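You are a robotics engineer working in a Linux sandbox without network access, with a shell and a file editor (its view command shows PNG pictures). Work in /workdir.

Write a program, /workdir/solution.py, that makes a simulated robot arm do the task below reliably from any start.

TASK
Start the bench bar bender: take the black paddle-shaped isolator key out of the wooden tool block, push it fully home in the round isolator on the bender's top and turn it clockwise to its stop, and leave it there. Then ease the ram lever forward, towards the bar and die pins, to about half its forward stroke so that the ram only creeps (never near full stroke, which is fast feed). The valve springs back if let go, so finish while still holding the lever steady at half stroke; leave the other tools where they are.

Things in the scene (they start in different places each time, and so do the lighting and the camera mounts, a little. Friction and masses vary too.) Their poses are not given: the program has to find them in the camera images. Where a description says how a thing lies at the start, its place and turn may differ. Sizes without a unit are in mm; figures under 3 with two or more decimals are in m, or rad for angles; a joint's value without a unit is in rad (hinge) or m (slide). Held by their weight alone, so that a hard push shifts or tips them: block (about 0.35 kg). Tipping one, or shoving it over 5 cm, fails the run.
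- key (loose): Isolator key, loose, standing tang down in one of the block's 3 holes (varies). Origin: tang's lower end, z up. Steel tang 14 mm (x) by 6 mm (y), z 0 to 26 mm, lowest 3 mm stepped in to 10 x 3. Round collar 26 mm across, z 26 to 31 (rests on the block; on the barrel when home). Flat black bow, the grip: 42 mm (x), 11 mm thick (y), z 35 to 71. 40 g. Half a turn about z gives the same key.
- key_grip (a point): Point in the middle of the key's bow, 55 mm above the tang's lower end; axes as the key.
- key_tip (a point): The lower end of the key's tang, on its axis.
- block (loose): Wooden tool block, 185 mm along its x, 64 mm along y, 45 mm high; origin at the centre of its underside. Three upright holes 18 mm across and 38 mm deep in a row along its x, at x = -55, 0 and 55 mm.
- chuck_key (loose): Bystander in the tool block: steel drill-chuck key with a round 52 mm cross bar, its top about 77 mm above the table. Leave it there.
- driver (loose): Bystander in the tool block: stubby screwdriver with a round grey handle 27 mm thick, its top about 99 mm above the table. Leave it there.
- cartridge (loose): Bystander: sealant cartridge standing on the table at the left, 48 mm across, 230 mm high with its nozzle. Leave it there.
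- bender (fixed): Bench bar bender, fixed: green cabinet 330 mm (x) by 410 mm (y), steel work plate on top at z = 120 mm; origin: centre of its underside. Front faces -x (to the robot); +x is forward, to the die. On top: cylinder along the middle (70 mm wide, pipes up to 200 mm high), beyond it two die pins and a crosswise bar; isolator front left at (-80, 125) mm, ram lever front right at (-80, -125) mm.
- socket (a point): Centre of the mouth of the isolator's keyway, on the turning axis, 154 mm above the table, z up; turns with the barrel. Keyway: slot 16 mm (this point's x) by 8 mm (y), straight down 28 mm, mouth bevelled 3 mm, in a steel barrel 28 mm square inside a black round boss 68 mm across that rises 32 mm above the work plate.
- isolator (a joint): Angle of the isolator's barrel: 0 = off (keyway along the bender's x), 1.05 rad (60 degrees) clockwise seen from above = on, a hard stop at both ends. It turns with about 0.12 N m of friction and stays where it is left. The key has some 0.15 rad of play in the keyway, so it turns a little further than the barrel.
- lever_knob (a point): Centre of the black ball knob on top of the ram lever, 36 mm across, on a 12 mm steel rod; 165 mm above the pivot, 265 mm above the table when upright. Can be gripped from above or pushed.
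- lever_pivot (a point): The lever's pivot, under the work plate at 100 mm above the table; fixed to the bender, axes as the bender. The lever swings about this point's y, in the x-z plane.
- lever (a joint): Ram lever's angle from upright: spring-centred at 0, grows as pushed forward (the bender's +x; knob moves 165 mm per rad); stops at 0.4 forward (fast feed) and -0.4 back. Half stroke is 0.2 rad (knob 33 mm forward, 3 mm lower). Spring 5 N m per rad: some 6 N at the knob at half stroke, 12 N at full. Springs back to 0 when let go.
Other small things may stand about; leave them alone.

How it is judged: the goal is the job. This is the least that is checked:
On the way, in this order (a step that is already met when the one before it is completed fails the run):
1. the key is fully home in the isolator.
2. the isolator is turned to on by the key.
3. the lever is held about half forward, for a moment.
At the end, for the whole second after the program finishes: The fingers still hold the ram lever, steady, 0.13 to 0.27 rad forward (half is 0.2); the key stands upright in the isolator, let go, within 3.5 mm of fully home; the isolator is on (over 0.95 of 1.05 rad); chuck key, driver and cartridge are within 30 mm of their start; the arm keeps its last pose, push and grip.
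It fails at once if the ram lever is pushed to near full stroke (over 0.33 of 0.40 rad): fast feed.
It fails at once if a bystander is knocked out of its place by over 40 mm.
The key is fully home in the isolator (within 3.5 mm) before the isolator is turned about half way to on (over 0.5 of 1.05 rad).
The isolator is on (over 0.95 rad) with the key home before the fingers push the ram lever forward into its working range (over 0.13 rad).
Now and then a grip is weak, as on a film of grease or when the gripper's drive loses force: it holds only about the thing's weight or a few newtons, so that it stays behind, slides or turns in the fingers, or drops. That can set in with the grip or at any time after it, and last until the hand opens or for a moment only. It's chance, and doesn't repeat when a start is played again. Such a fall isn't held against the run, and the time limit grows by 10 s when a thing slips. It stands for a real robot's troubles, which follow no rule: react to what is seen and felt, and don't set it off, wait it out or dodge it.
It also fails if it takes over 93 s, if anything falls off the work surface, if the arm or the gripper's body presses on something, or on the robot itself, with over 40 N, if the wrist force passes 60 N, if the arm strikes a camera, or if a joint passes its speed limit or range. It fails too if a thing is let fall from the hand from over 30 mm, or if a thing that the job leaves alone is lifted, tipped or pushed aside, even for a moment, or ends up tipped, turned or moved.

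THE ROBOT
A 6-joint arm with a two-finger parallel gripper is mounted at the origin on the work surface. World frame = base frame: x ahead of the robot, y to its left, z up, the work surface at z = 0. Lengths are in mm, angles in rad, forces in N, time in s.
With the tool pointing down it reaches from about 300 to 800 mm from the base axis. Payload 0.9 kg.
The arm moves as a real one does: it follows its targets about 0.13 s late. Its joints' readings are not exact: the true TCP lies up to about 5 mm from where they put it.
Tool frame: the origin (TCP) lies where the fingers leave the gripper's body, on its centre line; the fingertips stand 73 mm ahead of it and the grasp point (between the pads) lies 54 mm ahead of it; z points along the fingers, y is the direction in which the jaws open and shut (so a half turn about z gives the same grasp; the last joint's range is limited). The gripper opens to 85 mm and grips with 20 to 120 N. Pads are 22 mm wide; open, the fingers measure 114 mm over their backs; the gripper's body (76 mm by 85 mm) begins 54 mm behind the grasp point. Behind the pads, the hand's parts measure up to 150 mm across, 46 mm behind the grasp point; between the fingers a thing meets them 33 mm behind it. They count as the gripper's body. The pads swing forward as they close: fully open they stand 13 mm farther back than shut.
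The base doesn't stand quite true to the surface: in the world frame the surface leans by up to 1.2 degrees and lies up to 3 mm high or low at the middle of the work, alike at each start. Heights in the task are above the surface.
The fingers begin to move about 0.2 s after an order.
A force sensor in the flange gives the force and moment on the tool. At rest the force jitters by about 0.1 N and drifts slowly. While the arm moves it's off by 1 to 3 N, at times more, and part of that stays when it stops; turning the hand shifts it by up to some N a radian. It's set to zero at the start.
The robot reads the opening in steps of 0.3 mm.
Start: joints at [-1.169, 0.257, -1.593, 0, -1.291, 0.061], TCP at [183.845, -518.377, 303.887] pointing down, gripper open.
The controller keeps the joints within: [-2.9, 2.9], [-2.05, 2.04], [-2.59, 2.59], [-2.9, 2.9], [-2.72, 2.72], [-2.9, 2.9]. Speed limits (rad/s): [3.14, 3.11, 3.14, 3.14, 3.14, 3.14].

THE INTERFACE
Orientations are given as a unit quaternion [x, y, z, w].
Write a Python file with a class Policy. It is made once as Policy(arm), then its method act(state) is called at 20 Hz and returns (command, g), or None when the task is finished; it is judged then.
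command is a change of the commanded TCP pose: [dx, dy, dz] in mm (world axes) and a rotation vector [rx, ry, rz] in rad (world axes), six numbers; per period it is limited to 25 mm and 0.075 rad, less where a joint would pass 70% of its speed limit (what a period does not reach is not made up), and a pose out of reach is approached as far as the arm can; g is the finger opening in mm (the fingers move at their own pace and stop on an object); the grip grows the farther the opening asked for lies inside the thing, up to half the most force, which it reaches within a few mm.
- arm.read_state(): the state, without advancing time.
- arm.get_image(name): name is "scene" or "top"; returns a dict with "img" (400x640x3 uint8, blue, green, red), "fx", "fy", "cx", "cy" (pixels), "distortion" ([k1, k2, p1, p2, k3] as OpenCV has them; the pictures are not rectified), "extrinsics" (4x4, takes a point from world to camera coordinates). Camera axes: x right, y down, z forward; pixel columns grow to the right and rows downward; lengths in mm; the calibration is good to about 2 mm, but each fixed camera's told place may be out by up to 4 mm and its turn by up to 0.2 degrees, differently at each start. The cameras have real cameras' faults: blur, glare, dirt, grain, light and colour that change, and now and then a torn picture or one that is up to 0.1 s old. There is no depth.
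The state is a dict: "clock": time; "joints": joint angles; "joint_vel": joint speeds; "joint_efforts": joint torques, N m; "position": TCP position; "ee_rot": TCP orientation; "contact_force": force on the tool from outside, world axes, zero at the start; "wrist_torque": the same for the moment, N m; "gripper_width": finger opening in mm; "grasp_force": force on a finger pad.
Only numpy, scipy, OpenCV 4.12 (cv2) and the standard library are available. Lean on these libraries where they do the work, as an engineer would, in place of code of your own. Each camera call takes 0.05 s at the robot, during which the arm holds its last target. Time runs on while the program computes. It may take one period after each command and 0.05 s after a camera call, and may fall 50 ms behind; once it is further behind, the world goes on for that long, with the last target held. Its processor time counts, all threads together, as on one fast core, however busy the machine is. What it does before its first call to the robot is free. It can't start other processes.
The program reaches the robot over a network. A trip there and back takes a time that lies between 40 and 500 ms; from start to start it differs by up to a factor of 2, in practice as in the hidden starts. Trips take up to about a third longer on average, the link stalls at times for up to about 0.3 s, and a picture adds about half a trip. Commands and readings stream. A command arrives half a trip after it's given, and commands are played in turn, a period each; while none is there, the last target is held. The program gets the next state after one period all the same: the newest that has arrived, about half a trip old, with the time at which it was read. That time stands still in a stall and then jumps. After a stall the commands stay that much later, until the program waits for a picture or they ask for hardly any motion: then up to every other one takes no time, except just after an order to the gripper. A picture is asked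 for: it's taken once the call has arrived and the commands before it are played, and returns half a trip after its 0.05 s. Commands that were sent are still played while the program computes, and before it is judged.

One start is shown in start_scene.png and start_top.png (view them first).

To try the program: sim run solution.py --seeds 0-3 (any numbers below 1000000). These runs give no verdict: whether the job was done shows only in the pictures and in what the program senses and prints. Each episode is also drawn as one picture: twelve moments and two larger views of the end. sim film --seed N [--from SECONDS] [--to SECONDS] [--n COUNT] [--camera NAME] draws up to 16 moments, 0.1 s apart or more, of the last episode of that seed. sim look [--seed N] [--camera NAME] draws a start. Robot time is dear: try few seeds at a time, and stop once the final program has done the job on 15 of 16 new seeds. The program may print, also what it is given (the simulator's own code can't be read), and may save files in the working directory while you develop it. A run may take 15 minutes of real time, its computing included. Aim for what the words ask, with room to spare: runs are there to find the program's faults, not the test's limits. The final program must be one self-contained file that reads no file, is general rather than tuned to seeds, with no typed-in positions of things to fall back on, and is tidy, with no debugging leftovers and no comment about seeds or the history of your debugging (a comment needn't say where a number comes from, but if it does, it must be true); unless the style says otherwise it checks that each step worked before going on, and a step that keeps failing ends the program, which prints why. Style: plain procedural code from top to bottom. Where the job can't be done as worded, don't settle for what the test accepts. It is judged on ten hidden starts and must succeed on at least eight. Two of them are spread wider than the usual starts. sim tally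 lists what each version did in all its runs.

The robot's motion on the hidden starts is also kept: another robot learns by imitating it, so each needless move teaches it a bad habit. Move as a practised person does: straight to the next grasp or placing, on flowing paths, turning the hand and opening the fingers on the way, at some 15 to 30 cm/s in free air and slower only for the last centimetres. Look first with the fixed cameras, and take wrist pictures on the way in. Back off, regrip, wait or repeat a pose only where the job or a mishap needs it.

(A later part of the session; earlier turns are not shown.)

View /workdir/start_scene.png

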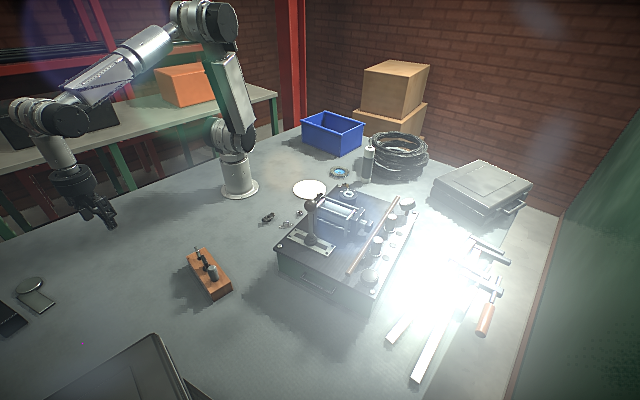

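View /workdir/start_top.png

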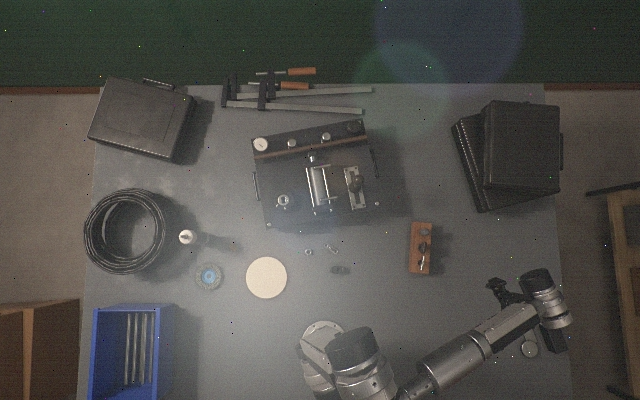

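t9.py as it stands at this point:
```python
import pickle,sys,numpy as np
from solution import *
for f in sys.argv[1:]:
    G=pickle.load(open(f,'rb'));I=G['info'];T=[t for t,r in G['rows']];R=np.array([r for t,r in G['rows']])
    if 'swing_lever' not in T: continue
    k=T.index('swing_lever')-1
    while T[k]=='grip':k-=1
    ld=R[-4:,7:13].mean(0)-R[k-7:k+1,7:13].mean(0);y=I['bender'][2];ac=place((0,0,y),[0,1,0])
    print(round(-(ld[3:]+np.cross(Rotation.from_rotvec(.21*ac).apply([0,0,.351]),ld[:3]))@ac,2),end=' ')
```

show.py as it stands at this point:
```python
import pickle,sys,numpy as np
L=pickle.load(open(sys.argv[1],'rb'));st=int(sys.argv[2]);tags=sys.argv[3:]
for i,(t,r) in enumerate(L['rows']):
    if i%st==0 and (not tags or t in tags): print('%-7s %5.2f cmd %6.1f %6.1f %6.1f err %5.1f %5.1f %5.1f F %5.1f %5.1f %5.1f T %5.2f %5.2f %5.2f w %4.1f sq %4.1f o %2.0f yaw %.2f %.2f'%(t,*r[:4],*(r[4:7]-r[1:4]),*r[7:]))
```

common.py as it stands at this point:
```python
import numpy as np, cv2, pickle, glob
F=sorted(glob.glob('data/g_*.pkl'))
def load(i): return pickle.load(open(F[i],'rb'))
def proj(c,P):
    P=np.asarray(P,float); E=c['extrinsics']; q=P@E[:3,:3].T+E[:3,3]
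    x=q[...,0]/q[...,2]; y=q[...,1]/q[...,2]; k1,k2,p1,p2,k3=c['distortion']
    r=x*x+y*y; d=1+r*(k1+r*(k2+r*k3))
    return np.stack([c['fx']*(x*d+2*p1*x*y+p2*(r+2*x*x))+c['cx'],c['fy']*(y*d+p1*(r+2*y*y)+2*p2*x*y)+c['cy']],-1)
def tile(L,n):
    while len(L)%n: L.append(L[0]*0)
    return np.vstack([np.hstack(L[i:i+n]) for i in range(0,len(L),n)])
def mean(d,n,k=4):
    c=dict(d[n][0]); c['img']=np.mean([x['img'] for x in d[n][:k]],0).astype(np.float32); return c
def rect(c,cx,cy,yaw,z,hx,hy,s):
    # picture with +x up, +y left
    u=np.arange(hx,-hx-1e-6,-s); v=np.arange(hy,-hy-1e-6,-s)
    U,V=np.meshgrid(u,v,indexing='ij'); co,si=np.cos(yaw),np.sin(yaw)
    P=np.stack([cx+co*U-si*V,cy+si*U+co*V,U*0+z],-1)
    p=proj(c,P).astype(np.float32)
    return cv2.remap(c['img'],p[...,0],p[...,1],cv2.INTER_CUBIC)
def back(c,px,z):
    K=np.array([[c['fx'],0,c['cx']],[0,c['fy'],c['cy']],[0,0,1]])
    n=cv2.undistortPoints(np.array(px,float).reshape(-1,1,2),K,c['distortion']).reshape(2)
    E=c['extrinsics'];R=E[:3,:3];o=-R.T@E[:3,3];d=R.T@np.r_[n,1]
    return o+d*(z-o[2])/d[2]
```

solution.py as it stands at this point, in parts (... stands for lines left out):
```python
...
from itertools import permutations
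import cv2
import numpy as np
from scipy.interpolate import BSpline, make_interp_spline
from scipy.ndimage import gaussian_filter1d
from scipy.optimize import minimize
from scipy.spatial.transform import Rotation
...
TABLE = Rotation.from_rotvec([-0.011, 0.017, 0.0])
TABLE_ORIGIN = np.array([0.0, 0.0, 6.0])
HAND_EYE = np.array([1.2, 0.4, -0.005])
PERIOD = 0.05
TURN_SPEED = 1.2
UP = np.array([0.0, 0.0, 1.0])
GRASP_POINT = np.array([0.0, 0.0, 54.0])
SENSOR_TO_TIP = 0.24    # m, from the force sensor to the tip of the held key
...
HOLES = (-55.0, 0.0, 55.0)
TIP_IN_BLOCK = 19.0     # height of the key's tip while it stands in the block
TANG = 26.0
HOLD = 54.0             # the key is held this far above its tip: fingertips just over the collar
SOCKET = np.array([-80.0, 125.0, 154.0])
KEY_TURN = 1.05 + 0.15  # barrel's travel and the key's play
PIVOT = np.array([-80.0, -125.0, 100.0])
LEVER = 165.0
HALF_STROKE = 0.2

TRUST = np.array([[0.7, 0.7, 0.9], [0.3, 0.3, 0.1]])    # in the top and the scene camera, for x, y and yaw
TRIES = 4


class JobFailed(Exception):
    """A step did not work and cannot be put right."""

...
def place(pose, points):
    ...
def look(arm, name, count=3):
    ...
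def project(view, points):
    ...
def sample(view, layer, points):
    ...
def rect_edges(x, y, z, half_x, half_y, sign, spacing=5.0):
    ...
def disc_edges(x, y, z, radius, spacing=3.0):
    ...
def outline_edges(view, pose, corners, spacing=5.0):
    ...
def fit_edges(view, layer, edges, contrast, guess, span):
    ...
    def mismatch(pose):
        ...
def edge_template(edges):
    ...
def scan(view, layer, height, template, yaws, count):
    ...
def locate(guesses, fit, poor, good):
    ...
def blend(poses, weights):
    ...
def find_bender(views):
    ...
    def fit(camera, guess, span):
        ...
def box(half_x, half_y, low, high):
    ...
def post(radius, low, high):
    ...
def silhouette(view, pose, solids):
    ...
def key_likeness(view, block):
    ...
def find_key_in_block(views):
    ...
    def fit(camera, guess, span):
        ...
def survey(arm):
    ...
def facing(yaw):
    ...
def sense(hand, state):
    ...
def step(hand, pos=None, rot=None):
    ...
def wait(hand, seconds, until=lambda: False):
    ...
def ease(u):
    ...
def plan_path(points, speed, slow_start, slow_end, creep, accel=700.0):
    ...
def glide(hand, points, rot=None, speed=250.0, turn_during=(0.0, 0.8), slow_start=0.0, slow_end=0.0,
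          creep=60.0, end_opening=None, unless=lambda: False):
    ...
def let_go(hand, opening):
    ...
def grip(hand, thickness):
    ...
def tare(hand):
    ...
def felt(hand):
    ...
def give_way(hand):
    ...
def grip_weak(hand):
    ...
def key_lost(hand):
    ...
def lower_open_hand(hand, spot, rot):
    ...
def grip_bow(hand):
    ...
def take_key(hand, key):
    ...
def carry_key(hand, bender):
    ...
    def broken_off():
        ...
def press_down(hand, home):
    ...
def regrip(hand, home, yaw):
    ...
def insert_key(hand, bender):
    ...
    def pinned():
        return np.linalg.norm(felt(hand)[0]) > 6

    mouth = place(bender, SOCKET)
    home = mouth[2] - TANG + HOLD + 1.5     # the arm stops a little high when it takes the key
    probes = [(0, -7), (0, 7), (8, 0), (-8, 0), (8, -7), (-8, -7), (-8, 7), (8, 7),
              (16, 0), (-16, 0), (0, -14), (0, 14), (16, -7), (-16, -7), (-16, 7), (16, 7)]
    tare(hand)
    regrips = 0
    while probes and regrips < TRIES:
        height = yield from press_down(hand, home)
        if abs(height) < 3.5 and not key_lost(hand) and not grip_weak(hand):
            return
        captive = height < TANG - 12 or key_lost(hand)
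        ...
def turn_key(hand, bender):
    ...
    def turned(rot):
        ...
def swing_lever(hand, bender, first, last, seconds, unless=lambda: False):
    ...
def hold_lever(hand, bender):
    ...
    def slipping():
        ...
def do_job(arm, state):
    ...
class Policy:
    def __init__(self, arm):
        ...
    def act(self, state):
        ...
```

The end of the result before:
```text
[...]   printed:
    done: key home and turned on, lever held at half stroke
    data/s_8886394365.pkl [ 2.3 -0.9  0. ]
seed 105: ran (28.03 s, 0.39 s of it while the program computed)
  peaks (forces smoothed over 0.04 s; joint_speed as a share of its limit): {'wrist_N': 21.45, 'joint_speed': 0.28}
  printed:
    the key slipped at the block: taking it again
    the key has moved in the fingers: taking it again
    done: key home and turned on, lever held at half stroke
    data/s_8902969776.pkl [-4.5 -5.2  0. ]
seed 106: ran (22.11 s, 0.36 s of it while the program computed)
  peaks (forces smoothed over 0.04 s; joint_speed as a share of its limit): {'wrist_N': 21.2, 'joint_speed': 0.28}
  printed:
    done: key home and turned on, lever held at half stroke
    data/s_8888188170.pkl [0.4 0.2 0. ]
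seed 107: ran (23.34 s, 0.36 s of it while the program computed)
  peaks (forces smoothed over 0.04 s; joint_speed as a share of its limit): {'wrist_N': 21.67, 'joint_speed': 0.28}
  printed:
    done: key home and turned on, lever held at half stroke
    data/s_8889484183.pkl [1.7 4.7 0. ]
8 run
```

```bash
cd /workdir; python3 t7.py data/s_* | sed 's/np.float64//g' | cut -c1-130; python3 t9.py data/s_*; echo; python3 show.py data/s_8902969776.pkl 4 | awk '$2>4.2 && $2<8 || $2>11.5 && $2<21' | cut -c1-145; python3 show.py data/s_8856812930.pkl 3 swing_lever hold_lever | tail -14|cut -c1-145
```

View /workdir/pics/a.png

```text
8856812930 home [1.3 1.4 1.6] true-est [0.4 1.5] b-a [2.5 9.8] turn 1.28 Tz 0.57 minsq 60 {'take_key': (2.7), 'grip': (1.0), 'carr
8857064356 home [2.7 0.6 1.6] true-est [-0.4  0.5] b-a [-0.6  2.1] turn 1.26 Tz 0.45 minsq 59 {'take_key': (2.8), 'grip': (1.2), '
8857818309 home [ 1.  -2.9  2.4] true-est [-2.9 -2.5] b-a [-9.9  0.9] turn 1.28 Tz 0.60 minsq 60 {'take_key': (2.6), 'grip': (1.1)
8858197028 home [ 2.7 -0.4  2.7] true-est [-1.7 -1. ] b-a [ 0.1 -9.9] turn 1.28 Tz 0.55 minsq 59 {'take_key': (3.0), 'grip': (1.5)
8886394365 home [ 2.3 -0.9  1.6] true-est [ 2.3 -0.9] b-a [ 8.6 -2.5] turn 1.27 Tz 0.52 minsq 59 {'take_key': (3.0), 'grip': (1.0)
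8888188170 home [0.4 0.2 1.8] true-est [0.4 0.2] b-a [-2.4  5.6] turn 1.28 Tz 0.66 minsq 59 {'take_key': (2.6), 'grip': (1.2), 'ca
8889484183 home [7.1 5.2 1.6] true-est [1.7 4.7] b-a [7.  2.4] turn 1.28 Tz 0.54 minsq 60 {'take_key': (2.2), 'grip': (1.2), 'carr
8902969776 home [ 1.  -5.2  2. ] true-est [-4.5 -5.2] b-a [-10.3  -1.2] turn 1.26 Tz 0.55 minsq 3 {'take_key': (2.4), 'grip': (2.4
1.01 1.83 1.27 1.11 1.13 1.23 1.36 0.96 
grip     4.37 cmd  391.2 -301.4   73.0 err   1.0   0.4   1.9 F  -3.1  -1.7  -0.1 T  0.04 -0.09 -0.12 w 37.9 sq  0.0 o  0 yaw 0.13 0.14
grip     4.57 cmd  391.2 -301.4   73.0 err   0.5  -0.2   1.2 F  -2.8  -2.1  -0.1 T -0.01 -0.07 -0.11 w 12.3 sq  0.1 o  0 yaw 0.13 0.13
carry_key  4.77 cmd  391.2 -301.4   73.5 err   0.6  -0.4   0.7 F  -2.7  -1.2   5.6 T  0.18 -0.16 -0.12 w 10.0 sq 60.2 o  0 yaw 0.13 0.13
carry_key  4.97 cmd  391.2 -301.4   75.7 err   0.4  -0.3  -1.8 F  -2.8  -1.6   0.1 T  0.09 -0.08 -0.12 w 10.9 sq  2.9 o  0 yaw 0.13 0.13
carry_key  5.17 cmd  391.2 -301.4   74.0 err  -0.3   0.0  -0.1 F  -2.9  -1.4   0.8 T  0.04 -0.10 -0.12 w 10.9 sq  2.8 o  0 yaw 0.13 0.13
let_go   5.37 cmd  391.2 -301.4   74.0 err  -0.5   0.1  -0.1 F  -2.7  -2.4   0.6 T  0.05 -0.12 -0.14 w 10.9 sq  2.8 o 38 yaw 0.13 0.13
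let_go   5.58 cmd  391.2 -301.4   74.0 err  -0.5   0.1  -0.1 F  -2.7  -2.3   0.4 T  0.05 -0.11 -0.13 w 10.9 sq  2.8 o 38 yaw 0.13 0.13
lower_open_hand  5.78 cmd  391.2 -301.4   73.8 err  -0.5   0.1   0.2 F  -2.9  -2.1   0.8 T  0.04 -0.10 -0.14 w 37.1 sq  0.0 o 38 yaw 0.13 0.13
lower_open_hand  5.97 cmd  391.2 -301.4   73.0 err  -0.3  -0.0   1.3 F  -2.9  -2.0   0.3 T  0.05 -0.10 -0.12 w 37.9 sq  0.0 o 38 yaw 0.13 0.13
lower_open_hand  6.17 cmd  391.2 -301.4   73.0 err   0.3  -0.4   1.3 F  -3.1  -1.5   0.2 T  0.04 -0.09 -0.11 w 37.9 sq  0.0 o 38 yaw 0.13 0.13
grip     6.38 cmd  391.2 -301.4   73.0 err   0.4  -0.5   1.3 F  -2.8  -1.6  -0.1 T  0.05 -0.08 -0.12 w 37.9 sq  0.0 o  0 yaw 0.13 0.13
grip     6.58 cmd  391.2 -301.4   73.0 err   0.4  -0.5   1.3 F  -3.2  -1.5  -0.1 T  0.05 -0.07 -0.12 w 37.9 sq  0.0 o  0 yaw 0.13 0.13
grip     6.78 cmd  391.2 -301.4   73.0 err   0.4  -0.5   1.3 F  -3.0  -1.6  -0.2 T  0.05 -0.07 -0.11 w 18.4 sq  0.0 o  0 yaw 0.13 0.13
carry_key  6.97 cmd  391.2 -301.4   73.1 err   0.5  -0.6   1.3 F  -3.5  -1.9   6.8 T  0.04 -0.01 -0.11 w 10.0 sq 60.5 o  0 yaw 0.13 0.13
carry_key  7.17 cmd  391.2 -301.4   78.0 err   0.5  -0.6  -3.6 F  -3.4  -1.8   7.0 T  0.05 -0.01 -0.11 w 10.0 sq 60.5 o  0 yaw 0.13 0.13
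carry_key  7.38 cmd  391.2 -301.4   89.3 err   0.3  -0.4 -14.9 F  -2.7  -1.8  -1.4 T  0.05 -0.08 -0.10 w 10.0 sq 59.4 o  0 yaw 0.13 0.13
carry_key  7.58 cmd  391.2 -301.4  110.5 err  -1.6   0.5 -27.5 F  -3.6  -1.4  -0.5 T  0.04 -0.10 -0.10 w 10.0 sq 59.3 o  0 yaw 0.13 0.13
carry_key  7.78 cmd  391.2 -301.4  154.9 err  -1.0  -0.4 -54.4 F  -3.8  -0.6  -1.2 T  0.05 -0.10 -0.12 w 10.0 sq 59.3 o  0 yaw 0.13 0.13
carry_key  7.96 cmd  391.2 -301.4  204.9 err  -1.3  -1.2 -71.9 F  -2.8  -1.3  -1.4 T  0.04 -0.07 -0.11 w 10.0 sq 59.3 o  0 yaw 0.13 0.13
carry_key 11.57 cmd  541.9  266.9  238.0 err   1.9  -0.6  44.3 F  -2.5  -0.4   1.8 T  0.02 -0.11 -0.11 w 10.9 sq  6.7 o  0 yaw -0.00 -0.01
press_down 11.78 cmd  541.9  266.9  238.0 err   0.4  -0.7  11.8 F  -2.1  -0.3  -0.9 T  0.04 -0.08 -0.11 w 10.9 sq  6.7 o  0 yaw -0.00 -0.01
press_down 11.97 cmd  541.9  266.9  233.3 err   0.3  -0.4   6.5 F  -2.8  -0.7  -0.7 T  0.02 -0.09 -0.08 w 10.9 sq  6.7 o  0 yaw -0.00 -0.01
press_down 12.18 cmd  541.9  266.9  230.3 err   0.4  -0.1   8.2 F  -2.8  -0.3  -0.4 T  0.02 -0.08 -0.10 w 10.9 sq  6.7 o  0 yaw -0.00 -0.00
press_down 12.37 cmd  541.9  266.9  225.8 err   0.1  -0.3   6.7 F  -2.6  -0.9  -0.8 T  0.02 -0.06 -0.08 w 10.9 sq  6.7 o  0 yaw -0.00 -0.00
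press_down 12.57 cmd  541.9  266.9  222.0 err   0.2  -0.2   8.1 F  -3.2  -1.7  -0.1 T  0.03 -0.09 -0.12 w 10.9 sq  6.7 o  0 yaw -0.00 -0.00
press_down 12.78 cmd  541.9  266.9  217.9 err   0.1  -0.2   6.7 F  -3.0  -1.3  -0.1 T  0.03 -0.08 -0.11 w 10.9 sq  6.7 o  0 yaw -0.00 -0.00
press_down 12.97 cmd  541.9  266.9  213.8 err   0.2  -0.2   7.8 F  -3.4  -1.4  -0.1 T  0.04 -0.09 -0.12 w 10.9 sq  6.7 o  0 yaw -0.00 -0.00
press_down 13.17 cmd  541.9  266.9  209.9 err   0.1  -0.2   7.1 F  -3.2  -0.5  -0.6 T  0.02 -0.09 -0.10 w 10.9 sq  6.7 o  0 yaw -0.00 -0.00
press_down 13.38 cmd  541.9  266.9  208.8 err   0.1  -0.2   4.5 F  -3.4  -1.7  -0.3 T  0.02 -0.11 -0.11 w 10.9 sq  6.7 o  0 yaw -0.00 -0.00
press_down 13.57 cmd  541.9  266.9  206.0 err   0.0  -0.3   3.6 F  -2.8  -2.0   1.3 T -0.19 -0.09 -0.10 w 10.9 sq  6.9 o  0 yaw -0.00 -0.00
press_down 13.77 cmd  542.0  266.6  203.7 err   0.1   0.0   3.9 F  -3.1  -2.4   0.8 T -0.30 -0.10 -0.11 w 10.9 sq  7.4 o  0 yaw -0.00 -0.00
press_down 13.97 cmd  542.0  266.5  200.7 err  -0.0   0.1   4.0 F  -3.0  -2.3   0.9 T -0.28 -0.10 -0.09 w 10.9 sq  7.1 o  0 yaw -0.00 -0.00
press_down 14.16 cmd  542.0  266.5  198.3 err  -0.0   0.1   3.9 F  -2.9  -2.8   0.9 T -0.28 -0.10 -0.10 w 10.9 sq  6.8 o  0 yaw -0.00 -0.00
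press_down 14.38 cmd  542.0  266.2  194.0 err   0.0   0.3   5.9 F  -3.7  -4.9   5.0 T -0.79 -0.08 -0.10 w 11.2 sq  7.5 o  0 yaw -0.00 -0.00
press_down 14.57 cmd  542.1  265.7  192.9 err  -0.0   0.9   3.4 F  -2.3  -3.8   0.8 T -0.52 -0.16 -0.12 w 13.4 sq  4.4 o  0 yaw -0.00 -0.00
press_down 14.78 cmd  541.7  265.9  185.9 err  -0.1   0.4   7.7 F  -3.7  -4.8   1.3 T -0.82 -0.11 -0.11 w 13.4 sq  5.5 o  0 yaw -0.00 -0.00
press_down 14.97 cmd  541.6  264.9  184.3 err  -0.1   0.9   3.9 F  -2.9  -6.7   1.3 T -1.10 -0.10 -0.09 w 13.1 sq  6.8 o  0 yaw -0.00 -0.00
press_down 15.18 cmd  541.3  263.9  180.7 err  -0.1   0.8   3.8 F  -2.9  -6.8   1.2 T -1.16 -0.07 -0.07 w 12.6 sq  6.8 o  0 yaw -0.00 -0.00
press_down 15.38 cmd  541.3  262.8  178.4 err  -0.1   0.9   3.6 F  -2.7  -6.6   1.1 T -1.20 -0.11 -0.06 w 11.7 sq  6.8 o  0 yaw -0.00 -0.00
press_down 15.57 cmd  541.0  261.8  175.1 err  -0.1   1.0   4.1 F  -2.5  -6.7   0.7 T -1.04 -0.07 -0.07 w 11.2 sq  6.7 o  0 yaw -0.00 -0.00
press_down 15.78 cmd  541.1  261.6  172.4 err   0.1   0.6   3.8 F  -3.6  -3.5   0.3 T -0.30 -0.11 -0.12 w 10.9 sq  6.7 o  0 yaw -0.00 -0.00
press_down 15.97 cmd  541.2  262.0  170.3 err   0.4   0.2   4.8 F  -4.8  -2.9   8.7 T -0.32  0.08 -0.12 w 10.9 sq 11.8 o  0 yaw -0.00 -0.00
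insert_key 16.18 cmd  541.9  261.5  175.4 err   0.8   0.8  -0.5 F  -4.6  -6.5  20.9 T -0.90  0.14 -0.14 w 11.2 sq 13.0 o  0 yaw -0.00 -0.00
let_go  16.38 cmd  542.4  261.4  175.4 err   0.4   0.7  -0.4 F  -2.9  -2.1  12.0 T -0.07 -0.18 -0.13 w 11.2 sq  6.3 o 34 yaw -0.00 -0.00
let_go  16.57 cmd  542.4  261.4  175.4 err   0.3   0.7  -0.3 F  -2.6  -0.2   7.7 T  0.27 -0.17 -0.13 w 10.9 sq  5.4 o 34 yaw -0.00 -0.00
let_go  16.77 cmd  542.4  261.4  175.4 err  -0.1   0.3  -0.6 F  -2.7  -0.7   0.9 T  0.02 -0.10 -0.10 w 25.4 sq  0.0 o 34 yaw -0.00 -0.00
lower_open_hand 16.97 cmd  542.3  261.7  177.7 err  -0.7  -0.7  -3.3 F  -3.0  -1.3   1.0 T  0.01 -0.10 -0.11 w 34.0 sq  0.0 o 34 yaw -0.00 -0.00
lower_open_hand 17.18 cmd  542.3  261.7  183.0 err  -0.2  -0.6  -7.2 F  -2.9  -1.7   0.4 T  0.04 -0.09 -0.12 w 34.0 sq  0.0 o 34 yaw -0.00 -0.00
lower_open_hand 17.38 cmd  542.3  261.7  183.5 err  -0.2  -0.6  -4.4 F  -2.9  -1.2  -0.6 T  0.04 -0.07 -0.12 w 34.0 sq  0.0 o 34 yaw -0.00 -0.00
lower_open_hand 17.57 cmd  542.3  261.7  183.5 err   0.1  -0.4  -0.5 F  -3.2  -1.1  -0.3 T  0.04 -0.07 -0.11 w 34.0 sq  0.0 o 34 yaw -0.00 -0.00
grip    17.77 cmd  542.3  261.7  183.5 err   0.1  -0.4   0.2 F  -3.7  -0.7  -0.1 T  0.02 -0.08 -0.10 w 34.0 sq  0.0 o  0 yaw -0.00 -0.00
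grip    17.98 cmd  542.3  261.7  183.5 err   0.1  -0.4   0.4 F  -3.6  -0.7  -0.3 T  0.03 -0.08 -0.10 w 34.0 sq  0.0 o  0 yaw -0.00 -0.00
grip    18.18 cmd  542.3  261.7  183.5 err   0.2  -0.4   0.5 F  -3.6   0.7  -0.5 T  0.28 -0.08 -0.11 w 12.0 sq  0.5 o  0 yaw -0.00 -0.01
press_down 18.38 cmd  542.3  261.7  181.5 err   0.2  -0.3   2.7 F  -3.5  -0.9  -0.7 T  0.03 -0.08 -0.11 w 10.0 sq 60.0 o  0 yaw -0.00 -0.01
press_down 18.57 cmd  542.3  261.7  179.3 err   0.2  -0.3   4.9 F  -3.3  -1.1  -0.8 T  0.04 -0.08 -0.12 w 10.0 sq 60.0 o  0 yaw -0.00 -0.01
press_down 18.77 cmd  542.4  261.6  179.1 err   0.6   0.0   4.9 F  -7.5  -2.3   7.3 T -0.18  0.88 -0.10 w 10.0 sq 61.1 o  0 yaw -0.00 -0.01
turn_key 18.98 cmd  541.6  261.3  184.3 err   1.3   0.4  -0.3 F  -8.3  -2.8   9.9 T -0.29  1.13 -0.10 w 10.0 sq 61.5 o  0 yaw -0.06 -0.01
turn_key 19.18 cmd  541.6  261.4  184.3 err   1.2   0.2  -0.2 F  -6.3  -1.5   0.7 T  0.14  0.58 -0.11 w 10.0 sq 60.3 o  0 yaw -0.24 -0.03
turn_key 19.37 cmd  542.2  260.4  184.3 err   0.1   0.5  -0.2 F  -2.8  -8.4  -1.0 T -1.60  0.10 -0.00 w 10.0 sq 59.9 o  0 yaw -0.42 -0.17
turn_key 19.57 cmd  542.0  258.3  184.3 err   0.1   1.9  -0.1 F  -4.2  -9.7  -1.6 T -1.85  0.29  0.08 w 10.0 sq 59.8 o  0 yaw -0.60 -0.35
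turn_key 19.77 cmd  541.0  257.9  184.3 err   0.9   1.1  -0.2 F  -6.0  -2.3  -0.7 T -0.65  0.74  0.12 w 10.0 sq 60.1 o  0 yaw -0.78 -0.53
turn_key 19.98 cmd  541.1  258.1  184.3 err   0.1   0.2  -0.1 F  -1.6  -2.0  -2.6 T -0.67  0.04  0.11 w 10.0 sq 59.7 o  0 yaw -0.96 -0.71
turn_key 20.18 cmd  540.6  256.9  184.3 err   0.2   0.9  -0.2 F  -5.8  -7.9   2.1 T -1.63  1.03  0.16 w 10.0 sq 60.3 o  0 yaw -1.14 -0.89
turn_key 20.38 cmd  538.9  255.6  184.3 err   1.4   1.7  -0.2 F  -7.2  -6.2   3.8 T -1.36  1.48  0.19 w 10.0 sq 60.5 o  0 yaw -1.24 -1.05
turn_key 20.57 cmd  538.8  256.2  184.3 err   0.5   0.5  -0.1 F  -0.7  -1.1  -2.2 T -0.14  0.26  0.16 w 10.0 sq 59.7 o  0 yaw -1.28 -1.19
turn_key 20.77 cmd  538.9  256.4  184.3 err  -0.1   0.1  -0.1 F   0.9  -0.2  -3.9 T -0.08 -0.02  0.28 w 10.0 sq 59.6 o  0 yaw -1.30 -1.25
let_go  20.98 cmd  538.9  256.4  184.3 err  -0.2   0.2  -0.1 F  -0.7  -0.6  -4.8 T -0.24  0.34  0.45 w 10.0 sq 59.6 o 70 yaw -1.30 -1.28
hold_lever 17.13 cmd  532.5  -19.6  265.0 err   3.0  19.3   2.9 F  -1.8   0.7   2.2 T -0.02  0.02  0.00 w 70.0 sq  0.0 o 20 yaw -1.76 -1.76
swing_lever 17.89 cmd  533.0  -20.1  265.0 err  -0.4   0.3   1.0 F  -0.9   2.9   0.4 T  0.45  0.01  0.00 w 33.5 sq 60.5 o 20 yaw -1.76 -1.76
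swing_lever 18.04 cmd  535.7  -20.6  265.0 err  -3.1   0.8   1.0 F  -0.8   5.1   0.8 T  0.83 -0.01 -0.01 w 33.5 sq 60.5 o 20 yaw -1.76 -1.76
swing_lever 18.18 cmd  540.1  -21.5  264.8 err  -7.4   1.6   1.2 F  -0.1   6.6  -3.5 T  1.02 -0.31 -0.03 w 33.5 sq 60.1 o 20 yaw -1.76 -1.76
swing_lever 18.33 cmd  545.5  -22.5  264.5 err -10.1   2.1   1.5 F  -0.2   5.6  -4.0 T  1.01 -0.38 -0.04 w 33.5 sq 60.1 o 20 yaw -1.76 -1.76
swing_lever 18.48 cmd  551.3  -23.6  263.9 err -11.3   2.3   2.0 F  -1.2   6.1  -3.4 T  1.03 -0.35 -0.07 w 33.5 sq 60.2 o 20 yaw -1.76 -1.76
swing_lever 18.64 cmd  556.9  -24.7  263.1 err -11.2   2.3   2.4 F  -2.1   7.0  -1.4 T  1.02 -0.31 -0.10 w 33.5 sq 60.3 o 20 yaw -1.76 -1.76
swing_lever 18.77 cmd  561.7  -25.6  262.3 err -10.8   2.3   2.7 F  -3.1   6.7  -0.6 T  1.03 -0.29 -0.13 w 33.5 sq 60.3 o 20 yaw -1.76 -1.76
swing_lever 18.94 cmd  564.9  -26.2  261.6 err  -8.0   1.8   2.5 F  -3.5   6.4  -0.2 T  1.04 -0.25 -0.16 w 33.5 sq 60.4 o 20 yaw -1.76 -1.76
swing_lever 19.08 cmd  566.2  -26.4  261.4 err  -4.9   1.2   2.1 F  -3.4   6.5   1.1 T  1.05 -0.21 -0.19 w 33.5 sq 60.5 o 20 yaw -1.76 -1.76
hold_lever 19.23 cmd  566.2  -26.4  261.4 err  -1.9   0.6   1.5 F  -2.8   7.4   1.1 T  1.06 -0.16 -0.21 w 33.5 sq 60.6 o 20 yaw -1.76 -1.76
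hold_lever 19.39 cmd  566.2  -26.4  261.4 err  -0.9   0.4   1.3 F  -2.8   7.2   1.3 T  1.04 -0.18 -0.22 w 33.5 sq 60.5 o 20 yaw -1.76 -1.76
hold_lever 19.54 cmd  566.2  -26.4  261.4 err  -0.9   0.4   1.3 F  -3.1   7.0   0.3 T  1.00 -0.27 -0.21 w 33.5 sq 60.4 o 20 yaw -1.76 -1.76
hold_lever 19.68 cmd  566.2  -26.4  261.4 err  -0.9   0.4   1.4 F  -3.0   7.1   0.3 T  1.00 -0.27 -0.21 w 33.5 sq 60.4 o 20 yaw -1.76 -1.76
```

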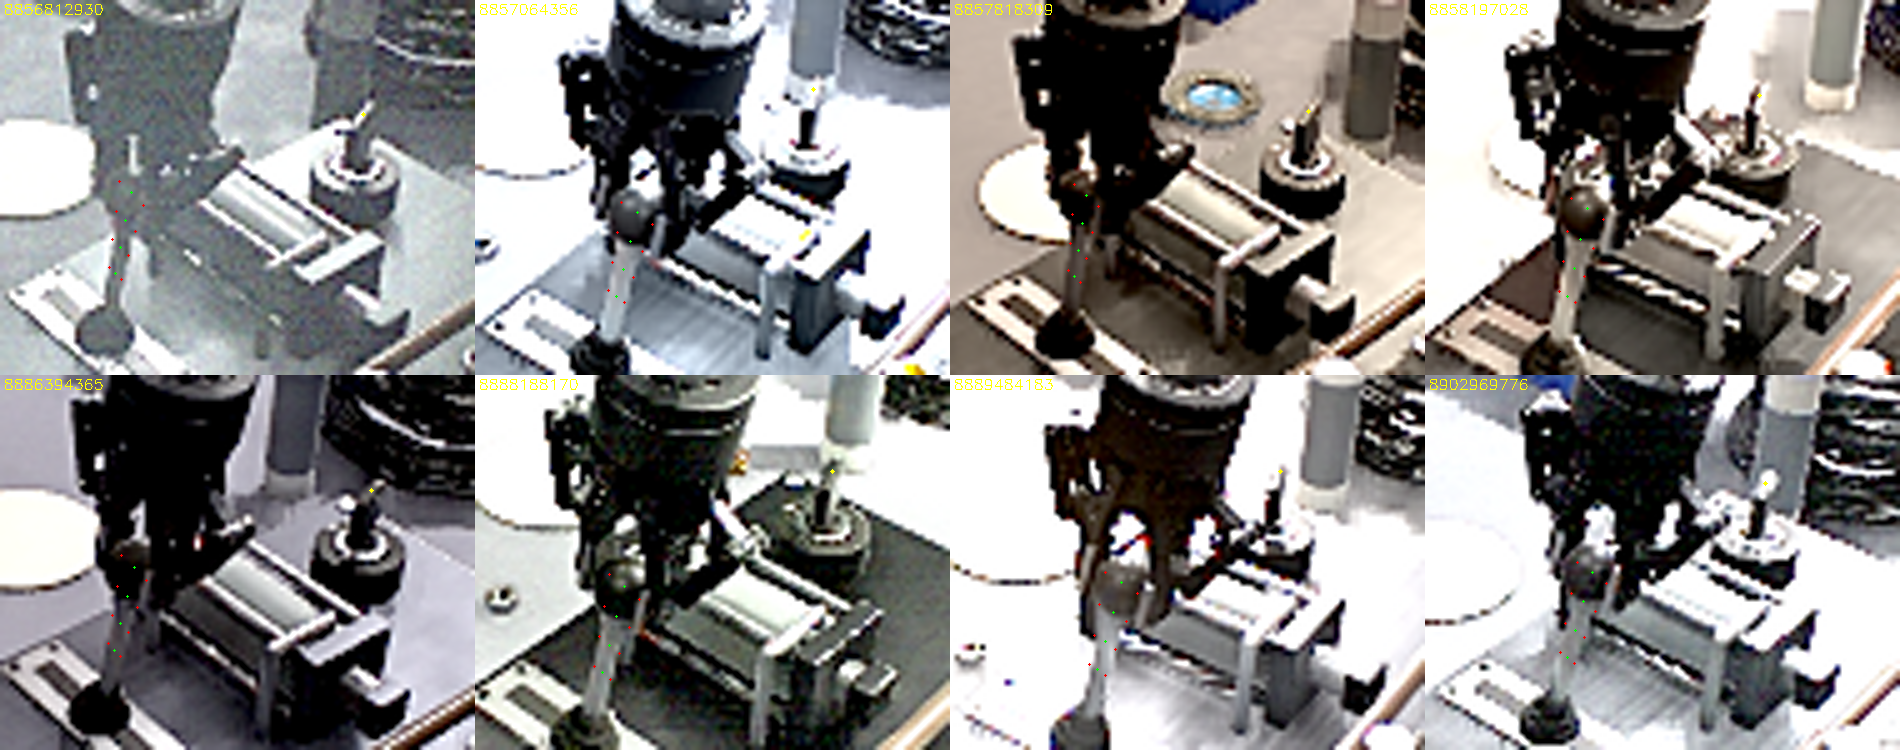

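```bash
cd /workdir; cat > t10.py <<'E'
import pickle,sys,cv2,numpy as np
from common import tile
from solution import *
class A:
    def __init__(s,L): s.L=list(L)
    def get_image(s,n): return s.L.pop(0)
L=[]
for f in sys.argv[1:]:
    G=pickle.load(open(f,'rb'));p=G['info']['fits'][1][1];sh=[s for k,n,s in G['pics'] if n=='scene'];o=[]
    for ss in (sh[:2],sh[-2:]):
        v=look(A(ss),'scene',2);o.append(fit_edges(v,'wood',outline_edges(v,p,box(92.5,32,0,45)),.4,p,5)[0])
        x,y=project(v,place(p,[[0,0,50]]))[0].astype(int)
        L.append(cv2.resize(np.mean([s['img'] for s in ss],0)[y-38:y+38,x-38:x+38],None,fx=4,fy=4,interpolation=cv2.INTER_CUBIC).clip(0,255).astype('u1'))
    print(((o[1]-o[0])*[1,1,57.3]).round(1))
cv2.imwrite('pics/a.png',tile(L,6))
E
python3 t10.py data/s_*
sed -i 's/^HAND_EYE = .*/HAND_EYE = np.array([0.9, 2.2, -0.009])/; s/\[\[0.7, 0.7, 0.9\], \[0.3, 0.3, 0.1\]\]/[[0.62, 0.62, 0.9], [0.38, 0.38, 0.1]]/; s/captive = height < TANG - 12 or/captive = height < 8 or/' solution.py; sed -n '/- moving/,$p' solution.py; head -45 solution.py; awk 'length>120' solution.py
```

View /workdir/pics/a.png

```text
[-1.1 -2.8 -2.4]
[-0.9 -1.3 -1.1]
[-1.2  0.9  0.3]
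[-1.2  0.8  0.5]
[-1.8 -0.3  0.5]
[-0.8 -0.7 -0.2]
[-1.3 -2.5  2.1]
[-1.7  0.5 -0.5]
# ---------------------------------------------------------------- moving

def facing(yaw):
    """The hand pointing down, with its x axis at yaw."""
    return Rotation.from_rotvec(yaw * UP) * Rotation.from_rotvec([np.pi, 0, 0])


def sense(hand, state):
    """Take in a state.  The hand's "at" is where it is; its "pos" and "rot" are where it was sent."""
    to_table = TABLE.inv()
    rot = to_table * Rotation.from_quat(state["ee_rot"])
    load = np.r_[to_table.apply(state["contact_force"]), to_table.apply(state["wrist_torque"])]
    hand.update(clock=state["clock"], at=to_table.apply(state["position"] - TABLE_ORIGIN) + rot.apply(GRASP_POINT),
                at_rot=rot, width=state["gripper_width"], squeeze=state["grasp_force"],
                load=load, loads=hand["loads"][-7:] + [load])


def step(hand, pos=None, rot=None):
    """One period towards pos and rot."""
    pos = hand["pos"] if pos is None else np.array(pos, float)
    rot = hand["rot"] if rot is None else rot
    move = pos - rot.apply(GRASP_POINT) - hand["pos"] + hand["rot"].apply(GRASP_POINT)
    turn = (rot * hand["rot"].inv()).as_rotvec()
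    hand.update(pos=pos, rot=rot)
    sense(hand, (yield np.r_[TABLE.apply(move), TABLE.apply(turn)], hand["opening"]))


def wait(hand, seconds, until=lambda: False):
    """Keep still for so long by the robot's clock, or until the condition holds."""
    end = hand["clock"] + seconds
    while hand["clock"] < end and not until():
        yield from step(hand)


def ease(u):
    u = np.clip(u, 0, 1)
    return u * u * (3 - 2 * u)


def plan_path(points, speed, slow_start, slow_end, creep, accel=700.0):
    """Positions, one per period, along a spline that rounds the corners of the polyline."""
    degree = min(2, len(points) - 1)
    knots = np.r_[[0] * degree, np.linspace(0, 1, len(points) - degree + 1), [1] * degree]
    curve = BSpline(knots, np.array(points, float), degree)(np.linspace(0, 1, 400))
    along = np.r_[0, np.cumsum(np.linalg.norm(np.diff(curve, axis=0), axis=1))]
    s, ds = np.linspace(0, max(along[-1], 1e-3), 200, retstep=True)
    curve = np.column_stack([np.interp(s, along, c) for c in curve.T])
    bend = np.linalg.norm(np.gradient(np.gradient(curve, ds, axis=0), ds, axis=0), axis=1)
    cap = np.minimum(speed, np.sqrt(1.5 * accel / (bend + 1e-6)))
    cap[(s < slow_start) | (s > s[-1] - slow_end)] = min(creep, speed)
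    cap[[0, -1]] = 0
    v = np.sqrt(np.min(cap ** 2 + 2 * accel * np.abs(s[:, None] - s), axis=1))
    t = np.r_[0, np.cumsum(2 * ds / (v[1:] + v[:-1]))]
    ticks = np.arange(-1, np.ceil(t[-1] / PERIOD) + 3) * PERIOD
    done = gaussian_filter1d(np.interp(ticks, t, s), 1.0, mode="nearest", radius=2)
    return np.column_stack([np.interp(done, s, c) for c in curve.T])


def glide(hand, points, rot=None, speed=250.0, turn_during=(0.0, 0.8), slow_start=0.0, slow_end=0.0,
          creep=60.0, end_opening=None, unless=lambda: False):
    """One flowing move past the points to the last, turning on the way.  False if it was broken off."""
    path = plan_path([hand["pos"], *points], speed, slow_start, slow_end, creep)
    start = hand["rot"]
    swing = np.zeros(3) if rot is None else (rot * start.inv()).as_rotvec()
    first, last = turn_during
    periods = max(len(path), int(1.5 * np.linalg.norm(swing) / (last - first) / (TURN_SPEED * PERIOD)) + 1)
    path = make_interp_spline(np.linspace(0, 1, len(path)), path, k=1)(np.linspace(0, 1, periods))
    for i, pos in enumerate(path, 1):
        if end_opening is not None and len(path) - i < 3:
            hand["opening"] = end_opening       # early, as the fingers start late
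        yield from step(hand, pos, Rotation.from_rotvec(swing * ease((i / len(path) - first) / (last - first))) * start)
        if unless():
            return False
    return True


def let_go(hand, opening):
    """Open the fingers and wait until they are clear."""
    hand["opening"] = min(max(opening, hand["width"] + 15), 85.0)
    clear = min(hand["width"] + 6, 83.0)
    yield from wait(hand, 0.3)
    yield from wait(hand, 1.3, lambda: hand["width"] > clear and hand["squeeze"] < 1)


def grip(hand, thickness):
    """Close the fingers, anew if they press too weakly.  True if they hold something of that thickness firmly."""
    for _ in range(TRIES):
        hand["opening"] = max(thickness - 15.0, 0.0)
        yield from wait(hand, 1.6, lambda: hand["squeeze"] > 40)
        yield from step(hand)
        if not grip_weak(hand) or hand["width"] < thickness - 4.5:
            return abs(hand["width"] - thickness) < 4.5
        print("the grip is weak: closing again")
        yield from let_go(hand, thickness + 20.0)
    return False


def tare(hand):
    """Take the last few readings as the unloaded sensor's."""
    hand["zero"] = np.mean(hand["loads"], axis=0)


def felt(hand):
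    """Side force on the key (from the moment, which is the cleaner signal), upward force, and twist."""
    load = hand["load"] - hand["zero"]
    return np.array([-load[4], load[3]]) / SENSOR_TO_TIP, load[2], load[5]


def give_way(hand):
    """The next position, moved sideways towards where the side force on the key would vanish."""
    side = felt(hand)[0]
    size = np.linalg.norm(side)
    pos = hand["pos"].copy()
    if size > 1.0:
        relaxed = hand["at"][:2] + side * (1 - 1.0 / size) / 2.6
        pos[:2] += np.clip(0.4 * (relaxed - pos[:2]), -0.7, 0.7)
    return pos


def grip_weak(hand):
    return hand["squeeze"] < 25


def key_lost(hand):
    return hand["width"] < 6


def lower_open_hand(hand, spot, rot):
    """Bring the open fingers down round a key that has slipped.  False if they meet something on the way."""
    tare(hand)
    way = [np.r_[spot[:2], min(spot[2] + 40, hand["at"][2])], spot]
    if (yield from glide(hand, way, rot, speed=150, slow_end=40, creep=30, unless=lambda: felt(hand)[1] > 8)):
        yield from wait(hand, 0.3)
        return True
    yield from glide(hand, [hand["at"] + 3 * UP])
    return False


# ---------------------------------------------------------------- the job

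def grip_bow(hand):
    """Grip the upright key's bow, a little higher if the fingertips catch its collar.  True if it is held."""
    if (yield from grip(hand, 11)):
        return True
    if hand["width"] < 20:
        return False
    yield from let_go(hand, 38.0)
    yield from glide(hand, [hand["pos"] + 6 * UP])
    return (yield from grip(hand, 11))


def take_key(hand, key):
    """Reach down to the upright key and grip its bow.  True if it is held."""
    spot = np.r_[key[:2], TIP_IN_BLOCK + HOLD]
    hand["opening"] = 38.0
    if np.linalg.norm(hand["pos"][:2] - spot[:2]) > 30:
        yield from glide(hand, [np.r_[spot[:2], 200], spot + 50 * UP, spot], facing(key[2]),
                         slow_end=12, end_opening=0.0)
    elif not (yield from lower_open_hand(hand, spot, facing(key[2]))):
        return False
    return (yield from grip_bow(hand))


def carry_key(hand, bender):
    """Draw the key out and swing it over the lever to above the keyway.  True if it gets there.

    If the grip weakens while the tang is still in its hole, the key is set down again.
    """
    def broken_off():
        return key_lost(hand) or (grip_weak(hand) and hand["pos"][2] < start[2] + TANG - 6)

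    start = hand["pos"]
    above = place(bender, SOCKET) + (HOLD + 30) * UP
    high = PIVOT[2] + LEVER + HOLD + 55
    crest = start[:2] * min(1.0, 600 / np.linalg.norm(start[:2]))       # the arm reaches less far up there
    way = [start + 60 * UP, start + 130 * UP, np.r_[crest, high], np.r_[place(bender, PIVOT)[:2], high],
           np.r_[above[:2], high - 25], above + 25 * UP, above]
    if (yield from glide(hand, way, facing(bender[2]), turn_during=(0.2, 0.7), slow_start=20, unless=broken_off)):
        return True
    if not key_lost(hand):
        yield from glide(hand, [start + UP], speed=60)
    return False


def press_down(hand, home):
    """Lower the key, giving way sideways, until it is stopped.  Returns its height over home.

    The target leads the arm by a few mm at most, which bounds the force however late the readings are.
    """
    lowest, since = hand["at"][2], hand["clock"]
    touched = False
    while not key_lost(hand):
        side, up, _ = felt(hand)
        height = hand["at"][2] - home
        if hand["at"][2] < lowest - 0.4:
            lowest, since = hand["at"][2], hand["clock"]
        patience = 1.3 if up < 8 or np.linalg.norm(side) > 3.5 else 0.4
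        if height < 4 and up > 8:
            patience = 0.12
        if height < -12 or hand["clock"] > since + patience:
            break
        touched = touched or up > 4 or height < TANG + 2
        pos = give_way(hand) if touched else hand["pos"].copy()
        clear = up < 4 and (height > TANG + 7 or 8 < height < TANG - 8)
        lead = 9.0 if clear else 5.0
        if up > 20:
            pos[2] += 0.3 * max(hand["at"][2] - 3.5 - pos[2], 0)
        else:
            pos[2] -= np.clip(0.6 * (pos[2] - hand["at"][2] + lead), 0, lead / 5)
        yield from step(hand, pos)
    return hand["at"][2] - home


def regrip(hand, home, yaw):
    """Let the key settle in the keyway and take it again.  Returns the hand's height with the key home."""
    yield from let_go(hand, 34.0)
    if (yield from lower_open_hand(hand, np.r_[hand["at"][:2], home], facing(yaw))):
        tare(hand)
        if (yield from grip_bow(hand)):
            return hand["at"][2]
    raise JobFailed("the key is not standing in the isolator")


def insert_key(hand, bender):
    """Push the key home, feeling round for the keyway if it lands beside it."""
    def pinned():
        return np.linalg.norm(felt(hand)[0]) > 6

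    mouth = place(bender, SOCKET)
    home = mouth[2] - TANG + HOLD + 1.5     # the arm stops a little high when it takes the key
    probes = [(0, -7), (0, 7), (8, 0), (-8, 0), (8, -7), (-8, -7), (-8, 7), (8, 7),
              (16, 0), (-16, 0), (0, -14), (0, 14), (16, -7), (-16, -7), (-16, 7), (16, 7)]
    tare(hand)
    regrips = 0
    while probes and regrips < TRIES:
        height = yield from press_down(hand, home)
        if abs(height) < 3.5 and not key_lost(hand) and not grip_weak(hand):
            return
        captive = height < 8 or key_lost(hand)
        if not captive:
            # Hop to the next place to try.  A key that cannot move sideways is in the keyway after all.
            top = hand["at"][2] + 6
            target = np.r_[place(np.r_[mouth[:2], bender[2]], [*probes.pop(0), 0])[:2], top]
            yield from glide(hand, [np.r_[hand["at"][:2], top]], speed=40)
            yield from wait(hand, 1.0, lambda: hand["at"][2] > top - 3.5)
            yield from glide(hand, [target], speed=15, unless=pinned)
            yield from wait(hand, 0.3, pinned)
            captive = pinned()
        if captive:
            print("the key has moved in the fingers: taking it again")
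            regrips += 1
            for _ in range(6):
                yield from step(hand, np.r_[give_way(hand)[:2], hand["at"][2] + 0.5])
            home = yield from regrip(hand, home, bender[2])
    raise JobFailed("the key does not go home in the keyway")


def turn_key(hand, bender):
    """Turn the key clockwise until the stop is felt."""
    home = hand["at"][2]

    def turned(rot):
        return -(rot * facing(bender[2]).inv()).as_rotvec()[2]

    for _ in range(TRIES):
        angle, rate = turned(hand["rot"]), 0.0
        while hand["width"] < 13 and felt(hand)[2] < 0.4 and turned(hand["at_rot"]) < KEY_TURN + 0.2:
            rate = min(rate + 0.01, 0.045, max(0.2 * (KEY_TURN + 0.1 - angle), 0.005))
            angle = min(angle + rate, turned(hand["at_rot"]) + 0.4, KEY_TURN + 0.25)
            yield from step(hand, np.r_[give_way(hand)[:2], home + 0.3], facing(bender[2] - angle))
        if hand["width"] < 13 and felt(hand)[2] >= 0.4 and turned(hand["at_rot"]) > KEY_TURN - 0.08:
            return
        print("the key has not reached its stop: taking it again")
        yield from wait(hand, 0.35)
        behind = max(hand["width"] - 10, 0) / 22 + 0.05
        key_angle = np.clip(turned(hand["at_rot"]) - behind, 0, KEY_TURN - 0.1)
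        home = yield from regrip(hand, home, bender[2] - key_angle)
    raise JobFailed("the isolator does not turn to its stop")


def swing_lever(hand, bender, first, last, seconds, unless=lambda: False):
    """Move the hand with the lever, on its arc, from one angle to another.  Returns the angle reached."""
    across = place((0, 0, bender[2]), [0, 1, 0])
    for u in np.linspace(0, 1, round(seconds / PERIOD) + 1)[1:]:
        angle = first + (last - first) * ease(u)
        tilt = Rotation.from_rotvec(angle * across)
        yield from step(hand, place(bender, PIVOT) + tilt.apply(LEVER * UP), tilt * facing(bender[2] - np.pi / 2))
        if unless():
            break
    return angle


def hold_lever(hand, bender):
    """Leave the key, slide the open jaws onto the knob from the side, and ease it to half stroke."""
    def slipping():
        return abs(hand["width"] - 35) > 4.5 or grip_weak(hand)

    yield from let_go(hand, 70.0)
    knob = place(bender, PIVOT + LEVER * UP)
    start = hand["pos"]
    way = [start + 45 * UP, np.r_[start[:2], knob[2] + 7], place(bender, PIVOT + [0, 65, LEVER + 3]), knob]
    yield from glide(hand, way, facing(bender[2] - np.pi / 2), turn_during=(0.25, 0.65), slow_end=8, end_opening=20.0)
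    for _ in range(TRIES):
        tare(hand)
        if (yield from grip(hand, 35)):
            angle = yield from swing_lever(hand, bender, 0, HALF_STROKE + 0.01, 1.3, slipping)
            yield from wait(hand, 0.6, slipping)
            load = np.mean(hand["loads"][-4:], axis=0) - hand["zero"]
            sensor = hand["rot"].apply([0, 0, -1]) * (LEVER - HOLD + 1000 * SENSOR_TO_TIP) / 1000
            spring = -(load[3:] + np.cross(sensor, load[:3])) @ place((0, 0, bender[2]), [0, 1, 0])
            if not slipping() and spring > 0.3:
                return
            yield from swing_lever(hand, bender, angle, 0, 0.8)
        print("the lever is not held: taking it again")
        yield from let_go(hand, 60.0)
        yield from wait(hand, 0.2)
    raise JobFailed("the lever cannot be held at half stroke")


def do_job(arm, state):
    hand = {"opening": 85.0, "loads": []}
    sense(hand, state)
    hand.update(pos=hand["at"], rot=hand["at_rot"])
    lookout = hand["pos"], hand["rot"]
    bender, key = survey(arm)

    for _ in range(TRIES):
        if not (yield from take_key(hand, key)):
            print("the fingers missed the key: looking again")
            yield from let_go(hand, 38.0)
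            yield from glide(hand, [hand["pos"] + 60 * UP, np.r_[hand["pos"][:2], lookout[0][2]], lookout[0]],
                             lookout[1], turn_during=(0.3, 0.9))
            bender, key = survey(arm)
        elif (yield from carry_key(hand, bender)):
            break
        elif np.linalg.norm(hand["at"][:2] - key[:2]) < 10:
            print("the key slipped at the block: taking it again")
            yield from let_go(hand, 38.0)
        else:
            raise JobFailed("the key fell from the fingers on the way to the isolator")
    else:
        raise JobFailed("the key cannot be taken from the block")

    yield from insert_key(hand, bender)

    # The jaws centre the key across its bow, so the hand's place before and after the turn fixes the keyway's.
    jaws, seats = [hand["rot"].apply([0, 1, 0])[:2]], [hand["at"][:2]]
    yield from turn_key(hand, bender)
    jaws.append(hand["rot"].apply([0, 1, 0])[:2])
    seats.append(hand["at"][:2])
    keyway = np.linalg.solve(jaws, np.sum(np.multiply(jaws, seats), axis=1))
    bender = bender + np.r_[np.clip(keyway - place(bender, SOCKET)[:2], -7, 7), 0]

    yield from hold_lever(hand, bender)
    print("done: key home and turned on, lever held at half stroke")


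class Policy:
    def __init__(self, arm):
        self.arm = arm
        self.job = None

    def act(self, state):
        try:
            if self.job is None:
                self.job = do_job(self.arm, state)
                return next(self.job)
            return self.job.send(state)
        except JobFailed as reason:
            print("stopped:", reason)
        except StopIteration:
            pass
        return None
"""Start the bench bar bender: key into the isolator, turn it on, hold the ram lever at half stroke.

The two fixed cameras give the poses of block and bender; the last millimetres are found by touch.
Everything is planned in the table frame (z square to the work surface), in mm, rad, N and s.
A pose is (x, y, yaw).  The hand's position is that of its grasp point.
The steps of the job are generators that yield one command per period.
"""
from itertools import permutations

import cv2
import numpy as np
from scipy.interpolate import BSpline, make_interp_spline
from scipy.ndimage import gaussian_filter1d
from scipy.optimize import minimize
from scipy.spatial.transform import Rotation

# Work cell calibration: the surface's lean and height, and the pose of the cameras' frame in the arm's.
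TABLE = Rotation.from_rotvec([-0.011, 0.017, 0.0])
TABLE_ORIGIN = np.array([0.0, 0.0, 6.0])
HAND_EYE = np.array([0.9, 2.2, -0.009])

PERIOD = 0.05
TURN_SPEED = 1.2
UP = np.array([0.0, 0.0, 1.0])
GRASP_POINT = np.array([0.0, 0.0, 54.0])
SENSOR_TO_TIP = 0.24    # m, from the force sensor to the tip of the held key

# The things, each in its own frame.
HOLES = (-55.0, 0.0, 55.0)
TIP_IN_BLOCK = 19.0     # height of the key's tip while it stands in the block
TANG = 26.0
HOLD = 54.0             # the key is held this far above its tip: fingertips just over the collar
SOCKET = np.array([-80.0, 125.0, 154.0])
KEY_TURN = 1.05 + 0.15  # barrel's travel and the key's play
PIVOT = np.array([-80.0, -125.0, 100.0])
LEVER = 165.0
HALF_STROKE = 0.2

TRUST = np.array([[0.62, 0.62, 0.9], [0.38, 0.38, 0.1]])    # in the top and the scene camera, for x, y and yaw
TRIES = 4


class JobFailed(Exception):
    """A step did not work and cannot be put right."""
```

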